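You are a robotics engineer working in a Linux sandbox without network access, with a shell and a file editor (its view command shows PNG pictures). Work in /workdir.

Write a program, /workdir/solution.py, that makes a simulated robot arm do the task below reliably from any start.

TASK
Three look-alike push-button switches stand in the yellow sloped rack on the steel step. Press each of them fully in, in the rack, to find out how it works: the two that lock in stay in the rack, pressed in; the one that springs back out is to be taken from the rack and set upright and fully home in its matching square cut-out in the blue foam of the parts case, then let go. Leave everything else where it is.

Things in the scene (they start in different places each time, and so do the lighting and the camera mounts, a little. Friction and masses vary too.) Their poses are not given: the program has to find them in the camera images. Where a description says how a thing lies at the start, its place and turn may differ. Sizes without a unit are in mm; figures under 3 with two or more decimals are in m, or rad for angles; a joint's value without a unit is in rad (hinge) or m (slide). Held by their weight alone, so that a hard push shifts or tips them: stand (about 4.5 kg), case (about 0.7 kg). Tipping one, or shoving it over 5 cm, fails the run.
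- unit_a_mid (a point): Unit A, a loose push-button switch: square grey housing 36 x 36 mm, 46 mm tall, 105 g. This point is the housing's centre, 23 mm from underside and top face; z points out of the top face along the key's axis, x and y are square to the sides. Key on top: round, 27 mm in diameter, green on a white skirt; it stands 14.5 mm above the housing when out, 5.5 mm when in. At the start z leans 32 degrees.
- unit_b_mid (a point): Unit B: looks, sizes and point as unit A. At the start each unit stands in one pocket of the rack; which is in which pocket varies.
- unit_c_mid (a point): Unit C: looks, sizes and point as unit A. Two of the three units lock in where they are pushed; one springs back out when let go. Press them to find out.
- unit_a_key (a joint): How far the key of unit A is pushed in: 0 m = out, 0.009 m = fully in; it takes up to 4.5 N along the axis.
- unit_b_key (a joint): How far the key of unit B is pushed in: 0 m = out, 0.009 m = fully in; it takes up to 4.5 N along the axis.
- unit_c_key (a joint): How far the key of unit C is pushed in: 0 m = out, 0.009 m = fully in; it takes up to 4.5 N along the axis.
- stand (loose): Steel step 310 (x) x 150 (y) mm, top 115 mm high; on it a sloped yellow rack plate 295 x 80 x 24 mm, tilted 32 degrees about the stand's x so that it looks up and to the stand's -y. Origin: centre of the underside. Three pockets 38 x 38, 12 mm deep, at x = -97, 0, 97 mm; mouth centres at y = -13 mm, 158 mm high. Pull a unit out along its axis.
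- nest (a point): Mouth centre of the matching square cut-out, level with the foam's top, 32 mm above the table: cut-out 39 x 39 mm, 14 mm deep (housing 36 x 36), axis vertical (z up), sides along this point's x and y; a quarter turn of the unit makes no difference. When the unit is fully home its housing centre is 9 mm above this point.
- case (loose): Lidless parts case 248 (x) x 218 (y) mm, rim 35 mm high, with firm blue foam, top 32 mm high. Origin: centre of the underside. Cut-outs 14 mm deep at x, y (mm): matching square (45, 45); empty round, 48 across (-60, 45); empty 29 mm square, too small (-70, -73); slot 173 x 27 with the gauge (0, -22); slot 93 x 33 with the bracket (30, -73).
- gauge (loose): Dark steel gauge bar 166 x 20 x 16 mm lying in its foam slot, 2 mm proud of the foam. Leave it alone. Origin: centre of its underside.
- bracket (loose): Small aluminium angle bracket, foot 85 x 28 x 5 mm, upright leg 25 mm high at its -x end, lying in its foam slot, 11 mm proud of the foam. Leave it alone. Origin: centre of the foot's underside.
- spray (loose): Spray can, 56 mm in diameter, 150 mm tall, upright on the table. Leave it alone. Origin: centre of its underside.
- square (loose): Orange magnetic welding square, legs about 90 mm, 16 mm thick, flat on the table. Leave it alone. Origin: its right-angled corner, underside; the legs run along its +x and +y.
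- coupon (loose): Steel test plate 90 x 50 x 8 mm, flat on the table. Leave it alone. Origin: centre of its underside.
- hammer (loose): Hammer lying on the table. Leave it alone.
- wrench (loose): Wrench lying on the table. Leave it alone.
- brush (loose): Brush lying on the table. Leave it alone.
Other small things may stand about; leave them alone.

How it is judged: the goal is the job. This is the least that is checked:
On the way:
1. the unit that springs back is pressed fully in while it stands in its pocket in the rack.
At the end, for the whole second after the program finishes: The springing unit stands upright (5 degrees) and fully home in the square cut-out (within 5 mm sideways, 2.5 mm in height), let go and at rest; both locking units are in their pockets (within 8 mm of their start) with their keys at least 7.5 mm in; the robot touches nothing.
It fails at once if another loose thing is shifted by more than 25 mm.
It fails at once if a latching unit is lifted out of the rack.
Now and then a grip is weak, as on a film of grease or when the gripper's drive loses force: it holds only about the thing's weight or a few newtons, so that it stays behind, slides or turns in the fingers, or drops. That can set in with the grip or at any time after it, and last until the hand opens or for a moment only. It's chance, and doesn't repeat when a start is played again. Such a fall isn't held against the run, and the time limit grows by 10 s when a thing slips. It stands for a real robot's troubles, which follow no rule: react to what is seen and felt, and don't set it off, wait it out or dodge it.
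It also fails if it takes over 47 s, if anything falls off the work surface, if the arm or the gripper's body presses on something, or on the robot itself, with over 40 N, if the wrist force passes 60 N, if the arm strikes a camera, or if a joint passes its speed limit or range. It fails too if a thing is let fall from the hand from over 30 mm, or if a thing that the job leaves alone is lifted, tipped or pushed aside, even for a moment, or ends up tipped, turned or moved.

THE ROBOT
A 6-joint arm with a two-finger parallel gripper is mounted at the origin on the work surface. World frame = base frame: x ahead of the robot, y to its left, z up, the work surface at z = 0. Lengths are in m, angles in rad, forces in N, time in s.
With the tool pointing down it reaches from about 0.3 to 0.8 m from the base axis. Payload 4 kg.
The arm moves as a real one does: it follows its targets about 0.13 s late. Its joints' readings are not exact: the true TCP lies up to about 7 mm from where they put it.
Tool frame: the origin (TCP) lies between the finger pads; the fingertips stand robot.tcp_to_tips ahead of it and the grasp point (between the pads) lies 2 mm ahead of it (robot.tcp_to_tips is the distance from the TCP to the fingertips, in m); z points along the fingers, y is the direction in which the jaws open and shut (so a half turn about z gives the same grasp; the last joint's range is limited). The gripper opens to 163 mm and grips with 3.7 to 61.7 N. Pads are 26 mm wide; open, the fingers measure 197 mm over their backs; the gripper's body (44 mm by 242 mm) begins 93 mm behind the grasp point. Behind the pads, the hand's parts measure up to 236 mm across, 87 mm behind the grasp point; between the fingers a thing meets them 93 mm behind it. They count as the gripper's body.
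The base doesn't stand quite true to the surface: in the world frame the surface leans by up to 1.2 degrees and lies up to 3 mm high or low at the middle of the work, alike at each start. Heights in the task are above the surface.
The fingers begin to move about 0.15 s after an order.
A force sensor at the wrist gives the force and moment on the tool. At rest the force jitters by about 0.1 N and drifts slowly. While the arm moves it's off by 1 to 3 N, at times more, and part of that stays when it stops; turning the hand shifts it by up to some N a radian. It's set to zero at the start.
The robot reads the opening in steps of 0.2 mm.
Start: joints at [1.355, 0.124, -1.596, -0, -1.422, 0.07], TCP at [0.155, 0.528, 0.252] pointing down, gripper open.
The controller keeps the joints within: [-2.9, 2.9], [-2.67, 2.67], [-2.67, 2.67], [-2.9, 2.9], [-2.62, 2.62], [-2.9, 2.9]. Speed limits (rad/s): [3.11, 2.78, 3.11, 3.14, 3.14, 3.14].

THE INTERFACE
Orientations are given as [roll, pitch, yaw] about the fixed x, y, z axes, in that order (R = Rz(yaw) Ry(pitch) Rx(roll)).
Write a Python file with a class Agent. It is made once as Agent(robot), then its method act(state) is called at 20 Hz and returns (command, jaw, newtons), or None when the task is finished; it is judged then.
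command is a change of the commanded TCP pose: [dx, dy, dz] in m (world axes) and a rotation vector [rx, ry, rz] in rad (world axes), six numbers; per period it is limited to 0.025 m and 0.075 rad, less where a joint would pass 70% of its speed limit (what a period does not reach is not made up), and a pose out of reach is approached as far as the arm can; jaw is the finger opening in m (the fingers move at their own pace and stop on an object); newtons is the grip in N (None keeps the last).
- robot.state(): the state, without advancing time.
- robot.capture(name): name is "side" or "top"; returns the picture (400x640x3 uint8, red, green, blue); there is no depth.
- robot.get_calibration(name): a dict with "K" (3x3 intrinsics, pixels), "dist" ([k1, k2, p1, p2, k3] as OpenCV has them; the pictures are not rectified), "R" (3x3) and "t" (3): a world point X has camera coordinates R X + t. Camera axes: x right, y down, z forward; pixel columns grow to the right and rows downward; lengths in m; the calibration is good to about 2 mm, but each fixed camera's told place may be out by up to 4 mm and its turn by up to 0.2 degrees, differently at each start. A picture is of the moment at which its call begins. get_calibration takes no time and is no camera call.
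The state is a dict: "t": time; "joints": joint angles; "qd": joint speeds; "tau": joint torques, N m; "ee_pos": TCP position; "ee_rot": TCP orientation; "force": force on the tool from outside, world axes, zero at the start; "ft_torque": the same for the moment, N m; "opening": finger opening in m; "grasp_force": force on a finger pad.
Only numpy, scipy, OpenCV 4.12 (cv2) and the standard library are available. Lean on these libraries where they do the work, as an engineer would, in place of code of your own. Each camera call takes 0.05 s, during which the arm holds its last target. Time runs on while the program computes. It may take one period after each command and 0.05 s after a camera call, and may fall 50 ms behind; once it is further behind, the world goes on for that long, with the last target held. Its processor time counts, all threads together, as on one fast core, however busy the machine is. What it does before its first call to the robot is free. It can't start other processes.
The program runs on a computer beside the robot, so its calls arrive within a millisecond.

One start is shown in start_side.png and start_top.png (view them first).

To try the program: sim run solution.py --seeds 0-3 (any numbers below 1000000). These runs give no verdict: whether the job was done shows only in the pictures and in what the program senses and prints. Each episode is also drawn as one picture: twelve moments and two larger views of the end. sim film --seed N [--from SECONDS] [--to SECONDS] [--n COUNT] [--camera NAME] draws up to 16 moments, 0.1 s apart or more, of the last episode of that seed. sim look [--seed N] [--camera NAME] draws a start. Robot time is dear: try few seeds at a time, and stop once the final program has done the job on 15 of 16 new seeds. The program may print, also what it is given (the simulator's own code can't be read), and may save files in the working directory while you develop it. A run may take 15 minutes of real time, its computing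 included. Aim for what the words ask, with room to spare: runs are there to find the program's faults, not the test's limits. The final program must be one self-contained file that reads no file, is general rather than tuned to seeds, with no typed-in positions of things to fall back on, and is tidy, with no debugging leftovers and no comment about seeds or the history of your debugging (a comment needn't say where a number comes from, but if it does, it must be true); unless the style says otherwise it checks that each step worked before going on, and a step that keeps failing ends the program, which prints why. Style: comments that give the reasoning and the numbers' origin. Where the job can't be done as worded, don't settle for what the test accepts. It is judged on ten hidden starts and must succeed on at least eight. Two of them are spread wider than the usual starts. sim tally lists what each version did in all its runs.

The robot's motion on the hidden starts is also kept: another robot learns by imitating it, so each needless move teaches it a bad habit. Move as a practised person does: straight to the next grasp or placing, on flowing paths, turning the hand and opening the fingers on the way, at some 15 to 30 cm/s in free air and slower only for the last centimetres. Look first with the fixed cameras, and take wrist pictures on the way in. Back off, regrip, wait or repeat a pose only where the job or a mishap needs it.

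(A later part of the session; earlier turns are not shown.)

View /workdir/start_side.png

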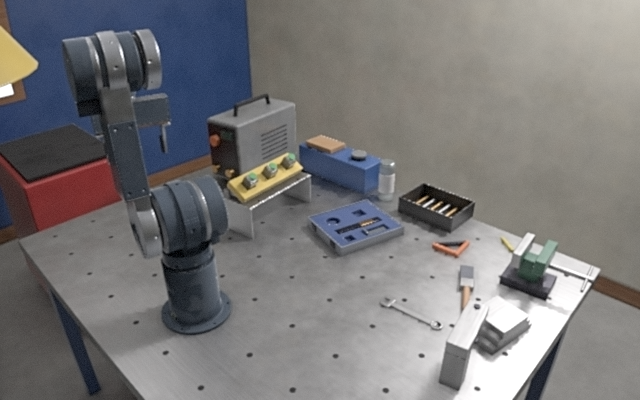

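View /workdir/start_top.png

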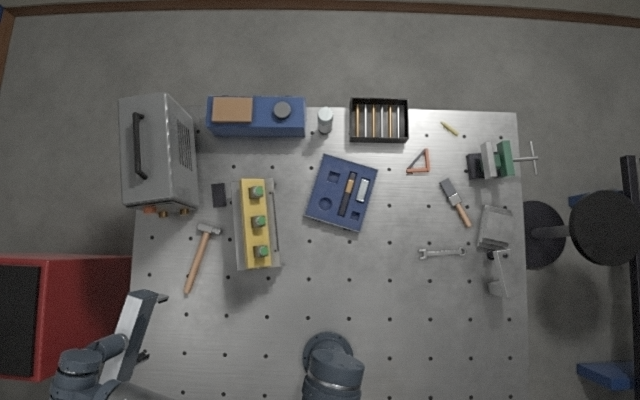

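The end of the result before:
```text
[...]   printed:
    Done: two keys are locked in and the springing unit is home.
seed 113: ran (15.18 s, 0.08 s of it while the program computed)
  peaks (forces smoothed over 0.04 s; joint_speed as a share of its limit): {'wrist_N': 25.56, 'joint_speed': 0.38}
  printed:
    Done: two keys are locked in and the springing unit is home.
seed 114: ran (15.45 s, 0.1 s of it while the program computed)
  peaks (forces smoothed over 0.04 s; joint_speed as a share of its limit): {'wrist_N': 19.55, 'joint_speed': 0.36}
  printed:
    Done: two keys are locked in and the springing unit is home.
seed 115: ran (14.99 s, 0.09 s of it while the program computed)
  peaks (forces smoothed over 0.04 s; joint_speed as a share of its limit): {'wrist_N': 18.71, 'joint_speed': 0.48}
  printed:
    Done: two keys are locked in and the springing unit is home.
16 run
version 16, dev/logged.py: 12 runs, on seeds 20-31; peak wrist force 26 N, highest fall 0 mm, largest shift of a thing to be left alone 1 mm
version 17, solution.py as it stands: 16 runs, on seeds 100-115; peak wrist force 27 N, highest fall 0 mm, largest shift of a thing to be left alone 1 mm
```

```bash
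cd /workdir; ls -t pics | head -30; sim tally | tail -20
```

```text
film_68_115.png
film_68_114.png
film_68_113.png
film_68_112.png
film_68_111.png
film_68_110.png
film_68_109.png
film_68_108.png
film_68_107.png
film_68_106.png
film_68_105.png
film_68_104.png
film_68_103.png
film_68_102.png
film_68_101.png
film_68_100.png
film_52_31.png
film_52_30.png
film_52_29.png
film_52_28.png
film_52_27.png
film_52_26.png
film_52_25.png
film_52_24.png
film_52_23.png
film_52_22.png
film_52_21.png
film_52_20.png
part_2_15.png
film_40_13.png
versions 1-5: 23 runs
version 6, dev/logged.py: 8 runs, on seeds 2-9; peak wrist force 34 N, highest fall 0 mm, largest shift of a thing to be left alone 2 mm
version 7, dev/logged.py: 1 runs, on seeds 8; peak wrist force 22 N, highest fall 0 mm, largest shift of a thing to be left alone 1 mm
version 8, dev/logged.py: 1 runs, on seeds 12; peak wrist force 23 N, highest fall 0 mm, largest shift of a thing to be left alone 1 mm
version 9, dev/logged.py: 1 runs, on seeds 13; peak wrist force 22 N, highest fall 129 mm, largest shift of a thing to be left alone 1 mm
version 10, dev/logged.py: 1 runs, on seeds 14; peak wrist force 22 N, highest fall 1 mm, largest shift of a thing to be left alone 0 mm
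version 11, dev/logged.py: 1 runs, on seeds 13; peak wrist force 22 N, highest fall 143 mm, largest shift of a thing to be left alone 1 mm
version 12, dev/logged.py: 1 runs, on seeds 15; peak wrist force 31 N, highest fall 96 mm, largest shift of a thing to be left alone 1 mm
version 13, dev/logged.py: 1 runs, on seeds 16; peak wrist force 18 N, highest fall 172 mm, largest shift of a thing to be left alone 1 mm
version 14, dev/logged.py: 1 runs, on seeds 15; peak wrist force 31 N, highest fall 88 mm, largest shift of a thing to be left alone 256 mm
version 15, dev/logged.py: 1 runs, on seeds 13; peak wrist force 22 N, highest fall 143 mm, largest shift of a thing to be left alone 1 mm
version 16, dev/logged.py: 12 runs, on seeds 20-31; peak wrist force 26 N, highest fall 0 mm, largest shift of a thing to be left alone 1 mm
version 17, solution.py as it stands: 16 runs, on seeds 100-115; peak wrist force 27 N, highest fall 0 mm, largest shift of a thing to be left alone 1 mm
```

View /workdir/pics/film_68_102.png

```bash
cd /workdir; python3 -c "
import cv2;print(cv2.imread('pics/film_68_102.png').shape)"; grep -n -i -E "seed|debug|TODO|open\(" solution.py; sed -n 1,110p solution.py
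```

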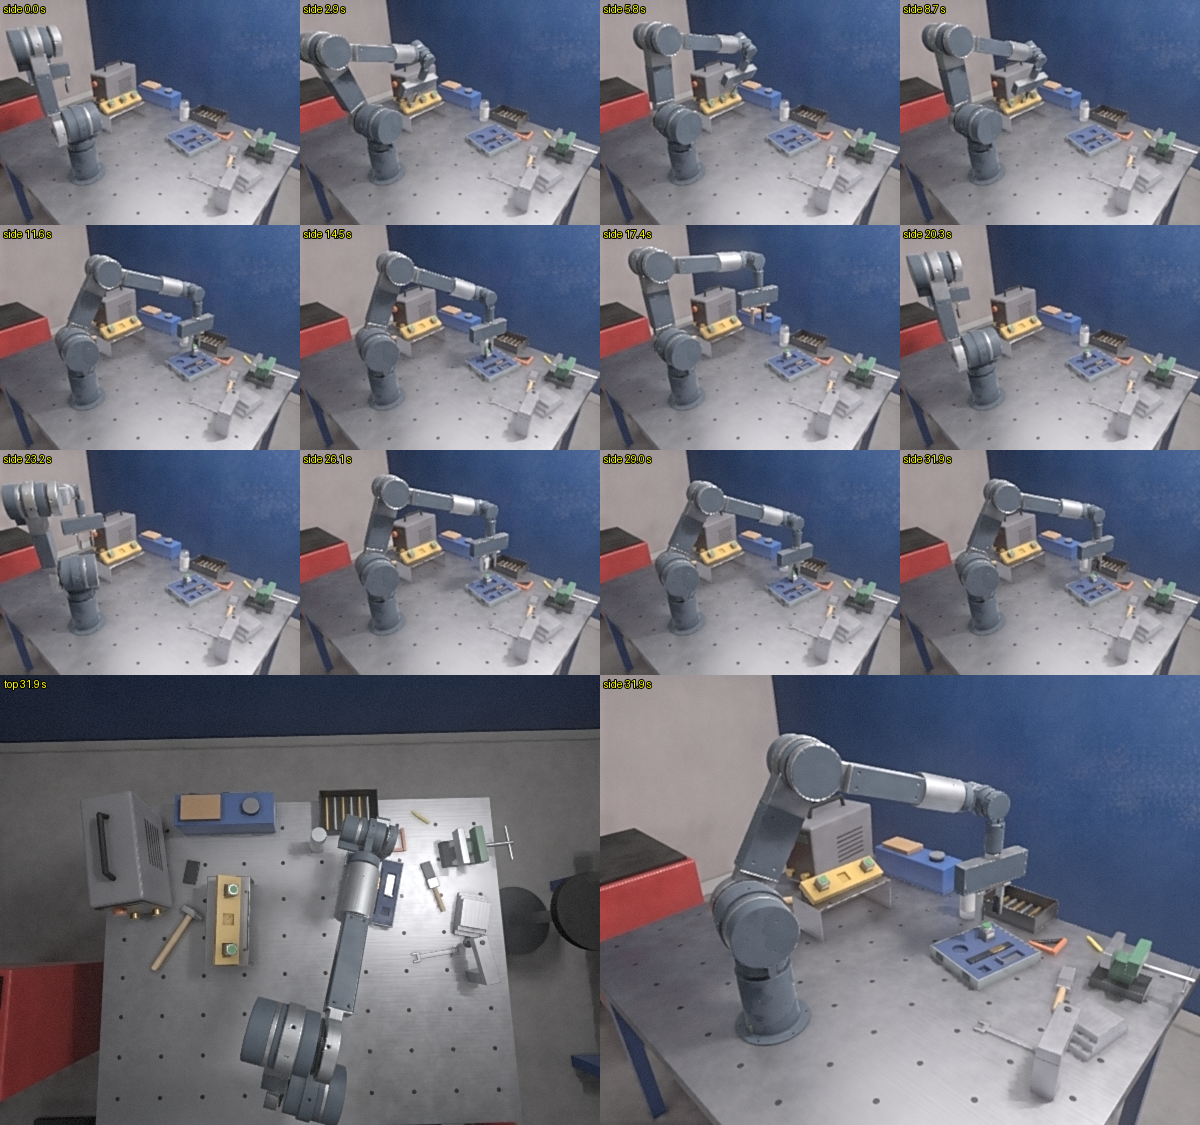

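```text
(1125, 1200, 3)
"""Press three switches in their rack and put the one that springs back into the case.

1. Look with the fixed cameras; find the rack by its keys and the case by its foam.
2. Press each key with the shut fingertips. The springing key is the one that goes on
   pushing against the tips as they withdraw.
3. Grip that unit, pull it out along its axis, carry it over, set it into the cut-out, let
   go and check by camera that it is home.

The cut-out leaves 1.5 mm a side, while the cameras' told poses and the joint readings are
each out by several mm. So the cameras are trued at each start against the table's grid of
holes, and the readings are corrected by constant, calibrated offsets. If the unit lands on
the cut-out's edge even so, the wrist's moment tells which way to go.

A unit that shifts in the fingers is set down on the foam and gripped afresh; one that stays
behind or drops is looked for and picked up again.

Everything is in m, rad, N and s, in the table frame: the world frame leant so that z = 0
is the work surface. Sizes are the task's unless a comment says otherwise.
"""
import itertools
from typing import NamedTuple

import cv2
import numpy as np
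from scipy.ndimage import map_coordinates
from scipy.optimize import least_squares, minimize
from scipy.spatial.transform import Rotation as Rot

cv2.setNumThreads(1)  # all threads' time is charged, so more of them gain nothing

X, Y, Z = np.eye(3)
PERIOD = 0.05

# Calibration of the work cell, which is the same at each start. The table's holes,
# triangulated in twelve starts, lie on the plane z = 0.0041 - 0.0072 x + 0.0069 y and on
# this grid.
TABLE_R = Rot.from_rotvec([0.0069, 0.0072, 0.0])
TABLE_T = np.array([0.0, 0.0, 0.0041])
GRID_PITCH, GRID_OFFSET = np.array([0.140, 0.150]), np.array([0.0, 0.075])
# Joint axes and the links after them, fitted to the robot's own joint and TCP readings.
JOINT_AXES = np.array([Z, Y, -Y, Z, -Y, Z])
LINKS = np.array([(0, 0.0154, 0.2974), (0, 0, 0.362), (0, 0, 0.5095),
                  (0, -0.054, 0), (0, 0, 0), (0, 0, 0.3285)])
# True angle less reading, fitted to touches and to pictures of the held key in ten runs.
JOINT_ERRORS = np.array([0.0084, -0.0003, -0.0011, 0.0022, 0.0035, 0.0])
SPEED_LIMITS = np.array([3.11, 2.78, 3.11, 3.14, 3.14, 3.14])
JOINT_RANGE = np.array([2.8, 2.55, 2.55, 2.8, 2.4, 2.8])  # the limits less a margin
SENSOR_BEHIND = 0.195  # wrist sensor behind the TCP, from moment over force in contacts

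HOUSING, HOUSING_TALL = 0.036, 0.046
KEY_RADIUS, KEY_OUT, KEY_TRAVEL = 0.0135, 0.0145, 0.009
CAP_THICK = 0.005                    # the key's green part, measured in a close picture
UNIT_TALL = HOUSING_TALL + KEY_OUT   # underside to key top
SLOPE, PITCH, POCKET_DEEP = np.radians(32), 0.097, 0.012
KEY_PROUD = UNIT_TALL - POCKET_DEEP  # key top above the rack plate
KEY_HEIGHT = 0.158 + KEY_PROUD * np.cos(SLOPE)
STEP_TOP = 0.115
FOAM_TOP, RIM_TOP, NEST_DEEP = 0.032, 0.035, 0.014
FOAM_HALF = np.array([0.120, 0.105])  # inside the rim, measured in the top pictures
NEST_XY, NEST_PLAY = np.array([0.045, 0.045]), 0.0015
SPARE_XY = np.array([-0.005, 0.050])  # flat foam midway between square and round cut-out

# The tips reach this far down the housing. With the unit home the gripper's body is then
# 18 + 46 - 14 + 105 = 155 mm high and clears the 150 mm spray can wherever that stands.
OVERLAP = 0.014
JAW_WIDE = 0.060      # 12 mm a side round the housing, and 32 mm from the next unit
JAW_TIGHT = 0.029     # under the housing's width, but too wide to catch the key instead
LIGHT, FIRM = 4.0, 50.0
MAX_LEAN = np.radians(48)  # of the hand at the cut-out, leaving the tips 8 mm over the foam

# Speeds: in free air, over the last centimetres, and to meet a hard stop. The arm is
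# stiff: in trials it met a stop with some 20 N at CREEP and over 40 N at SLOW.
FAST, SLOW, CREEP = 0.25, 0.035, 0.012
ACCEL, TURN_RATE = 0.7, 1.0
HARD_STOP = 8.0       # well over a key's 4.5 N
BUMP = 15.0           # well over the force sensor's error in motion


class Failure(Exception):
    """The job cannot be finished; the message says why."""


class Mishap(Exception):
    """Something went wrong that finding and gripping the unit afresh may mend."""


class Unit(NamedTuple):
    """A unit's pose: the centre of its key's top, and its axes (z out of the key)."""
    top: np.ndarray
    rot: Rot

    @property
    def axis(self):
        return self.rot.apply(Z)

    @property
    def underside(self):
        return self.top - UNIT_TALL * self.axis

    def corners(self):
        """The housing's corners: the top face's four, then the underside's."""
        square = HOUSING / 2 * np.array([(1, 1), (-1, 1), (-1, -1), (1, -1)])
        return self.top + self.rot.apply([(*xy, -depth) for depth in (KEY_OUT, UNIT_TALL)
                                          for xy in square])


def unit_vector(v):
    return v / np.linalg.norm(v)
```

```bash
cd /workdir; python3 -c "
import cv2,numpy as np
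T=[]
for s in range(100,116):
    im=cv2.imread(f'pics/film_68_{s}.png')[675:,600:]
    c=cv2.resize(im[130:360,150:510],None,fx=1.35,fy=1.35,interpolation=cv2.INTER_CUBIC)
    cv2.putText(c,str(s),(5,22),0,.7,(0,255,255),2);T.append(c)
cv2.imwrite('/tmp/ends.png',np.vstack([np.hstack(T[i:i+4]) for i in range(0,16,4)]))"
```

View /tmp/ends.png

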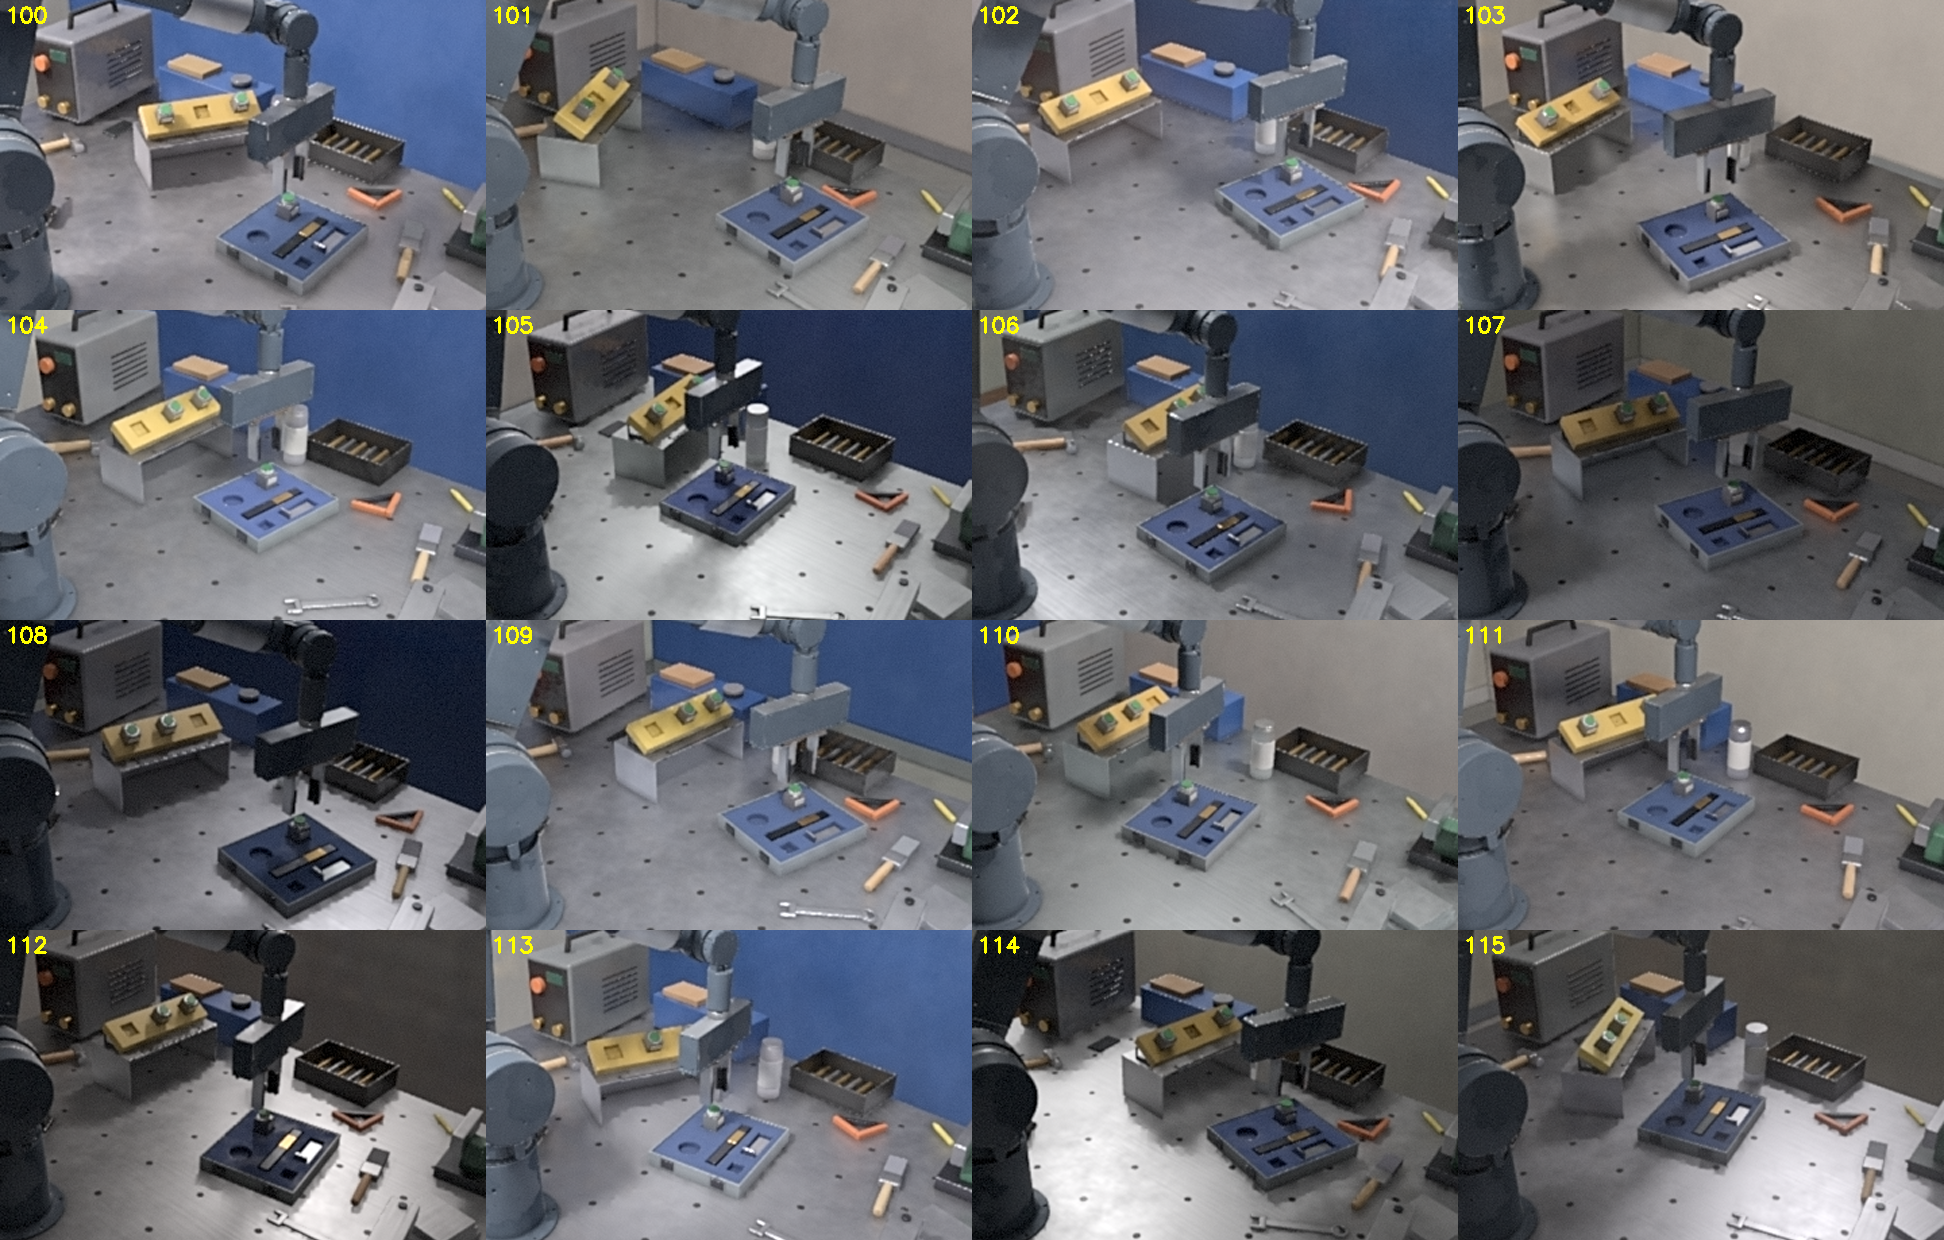

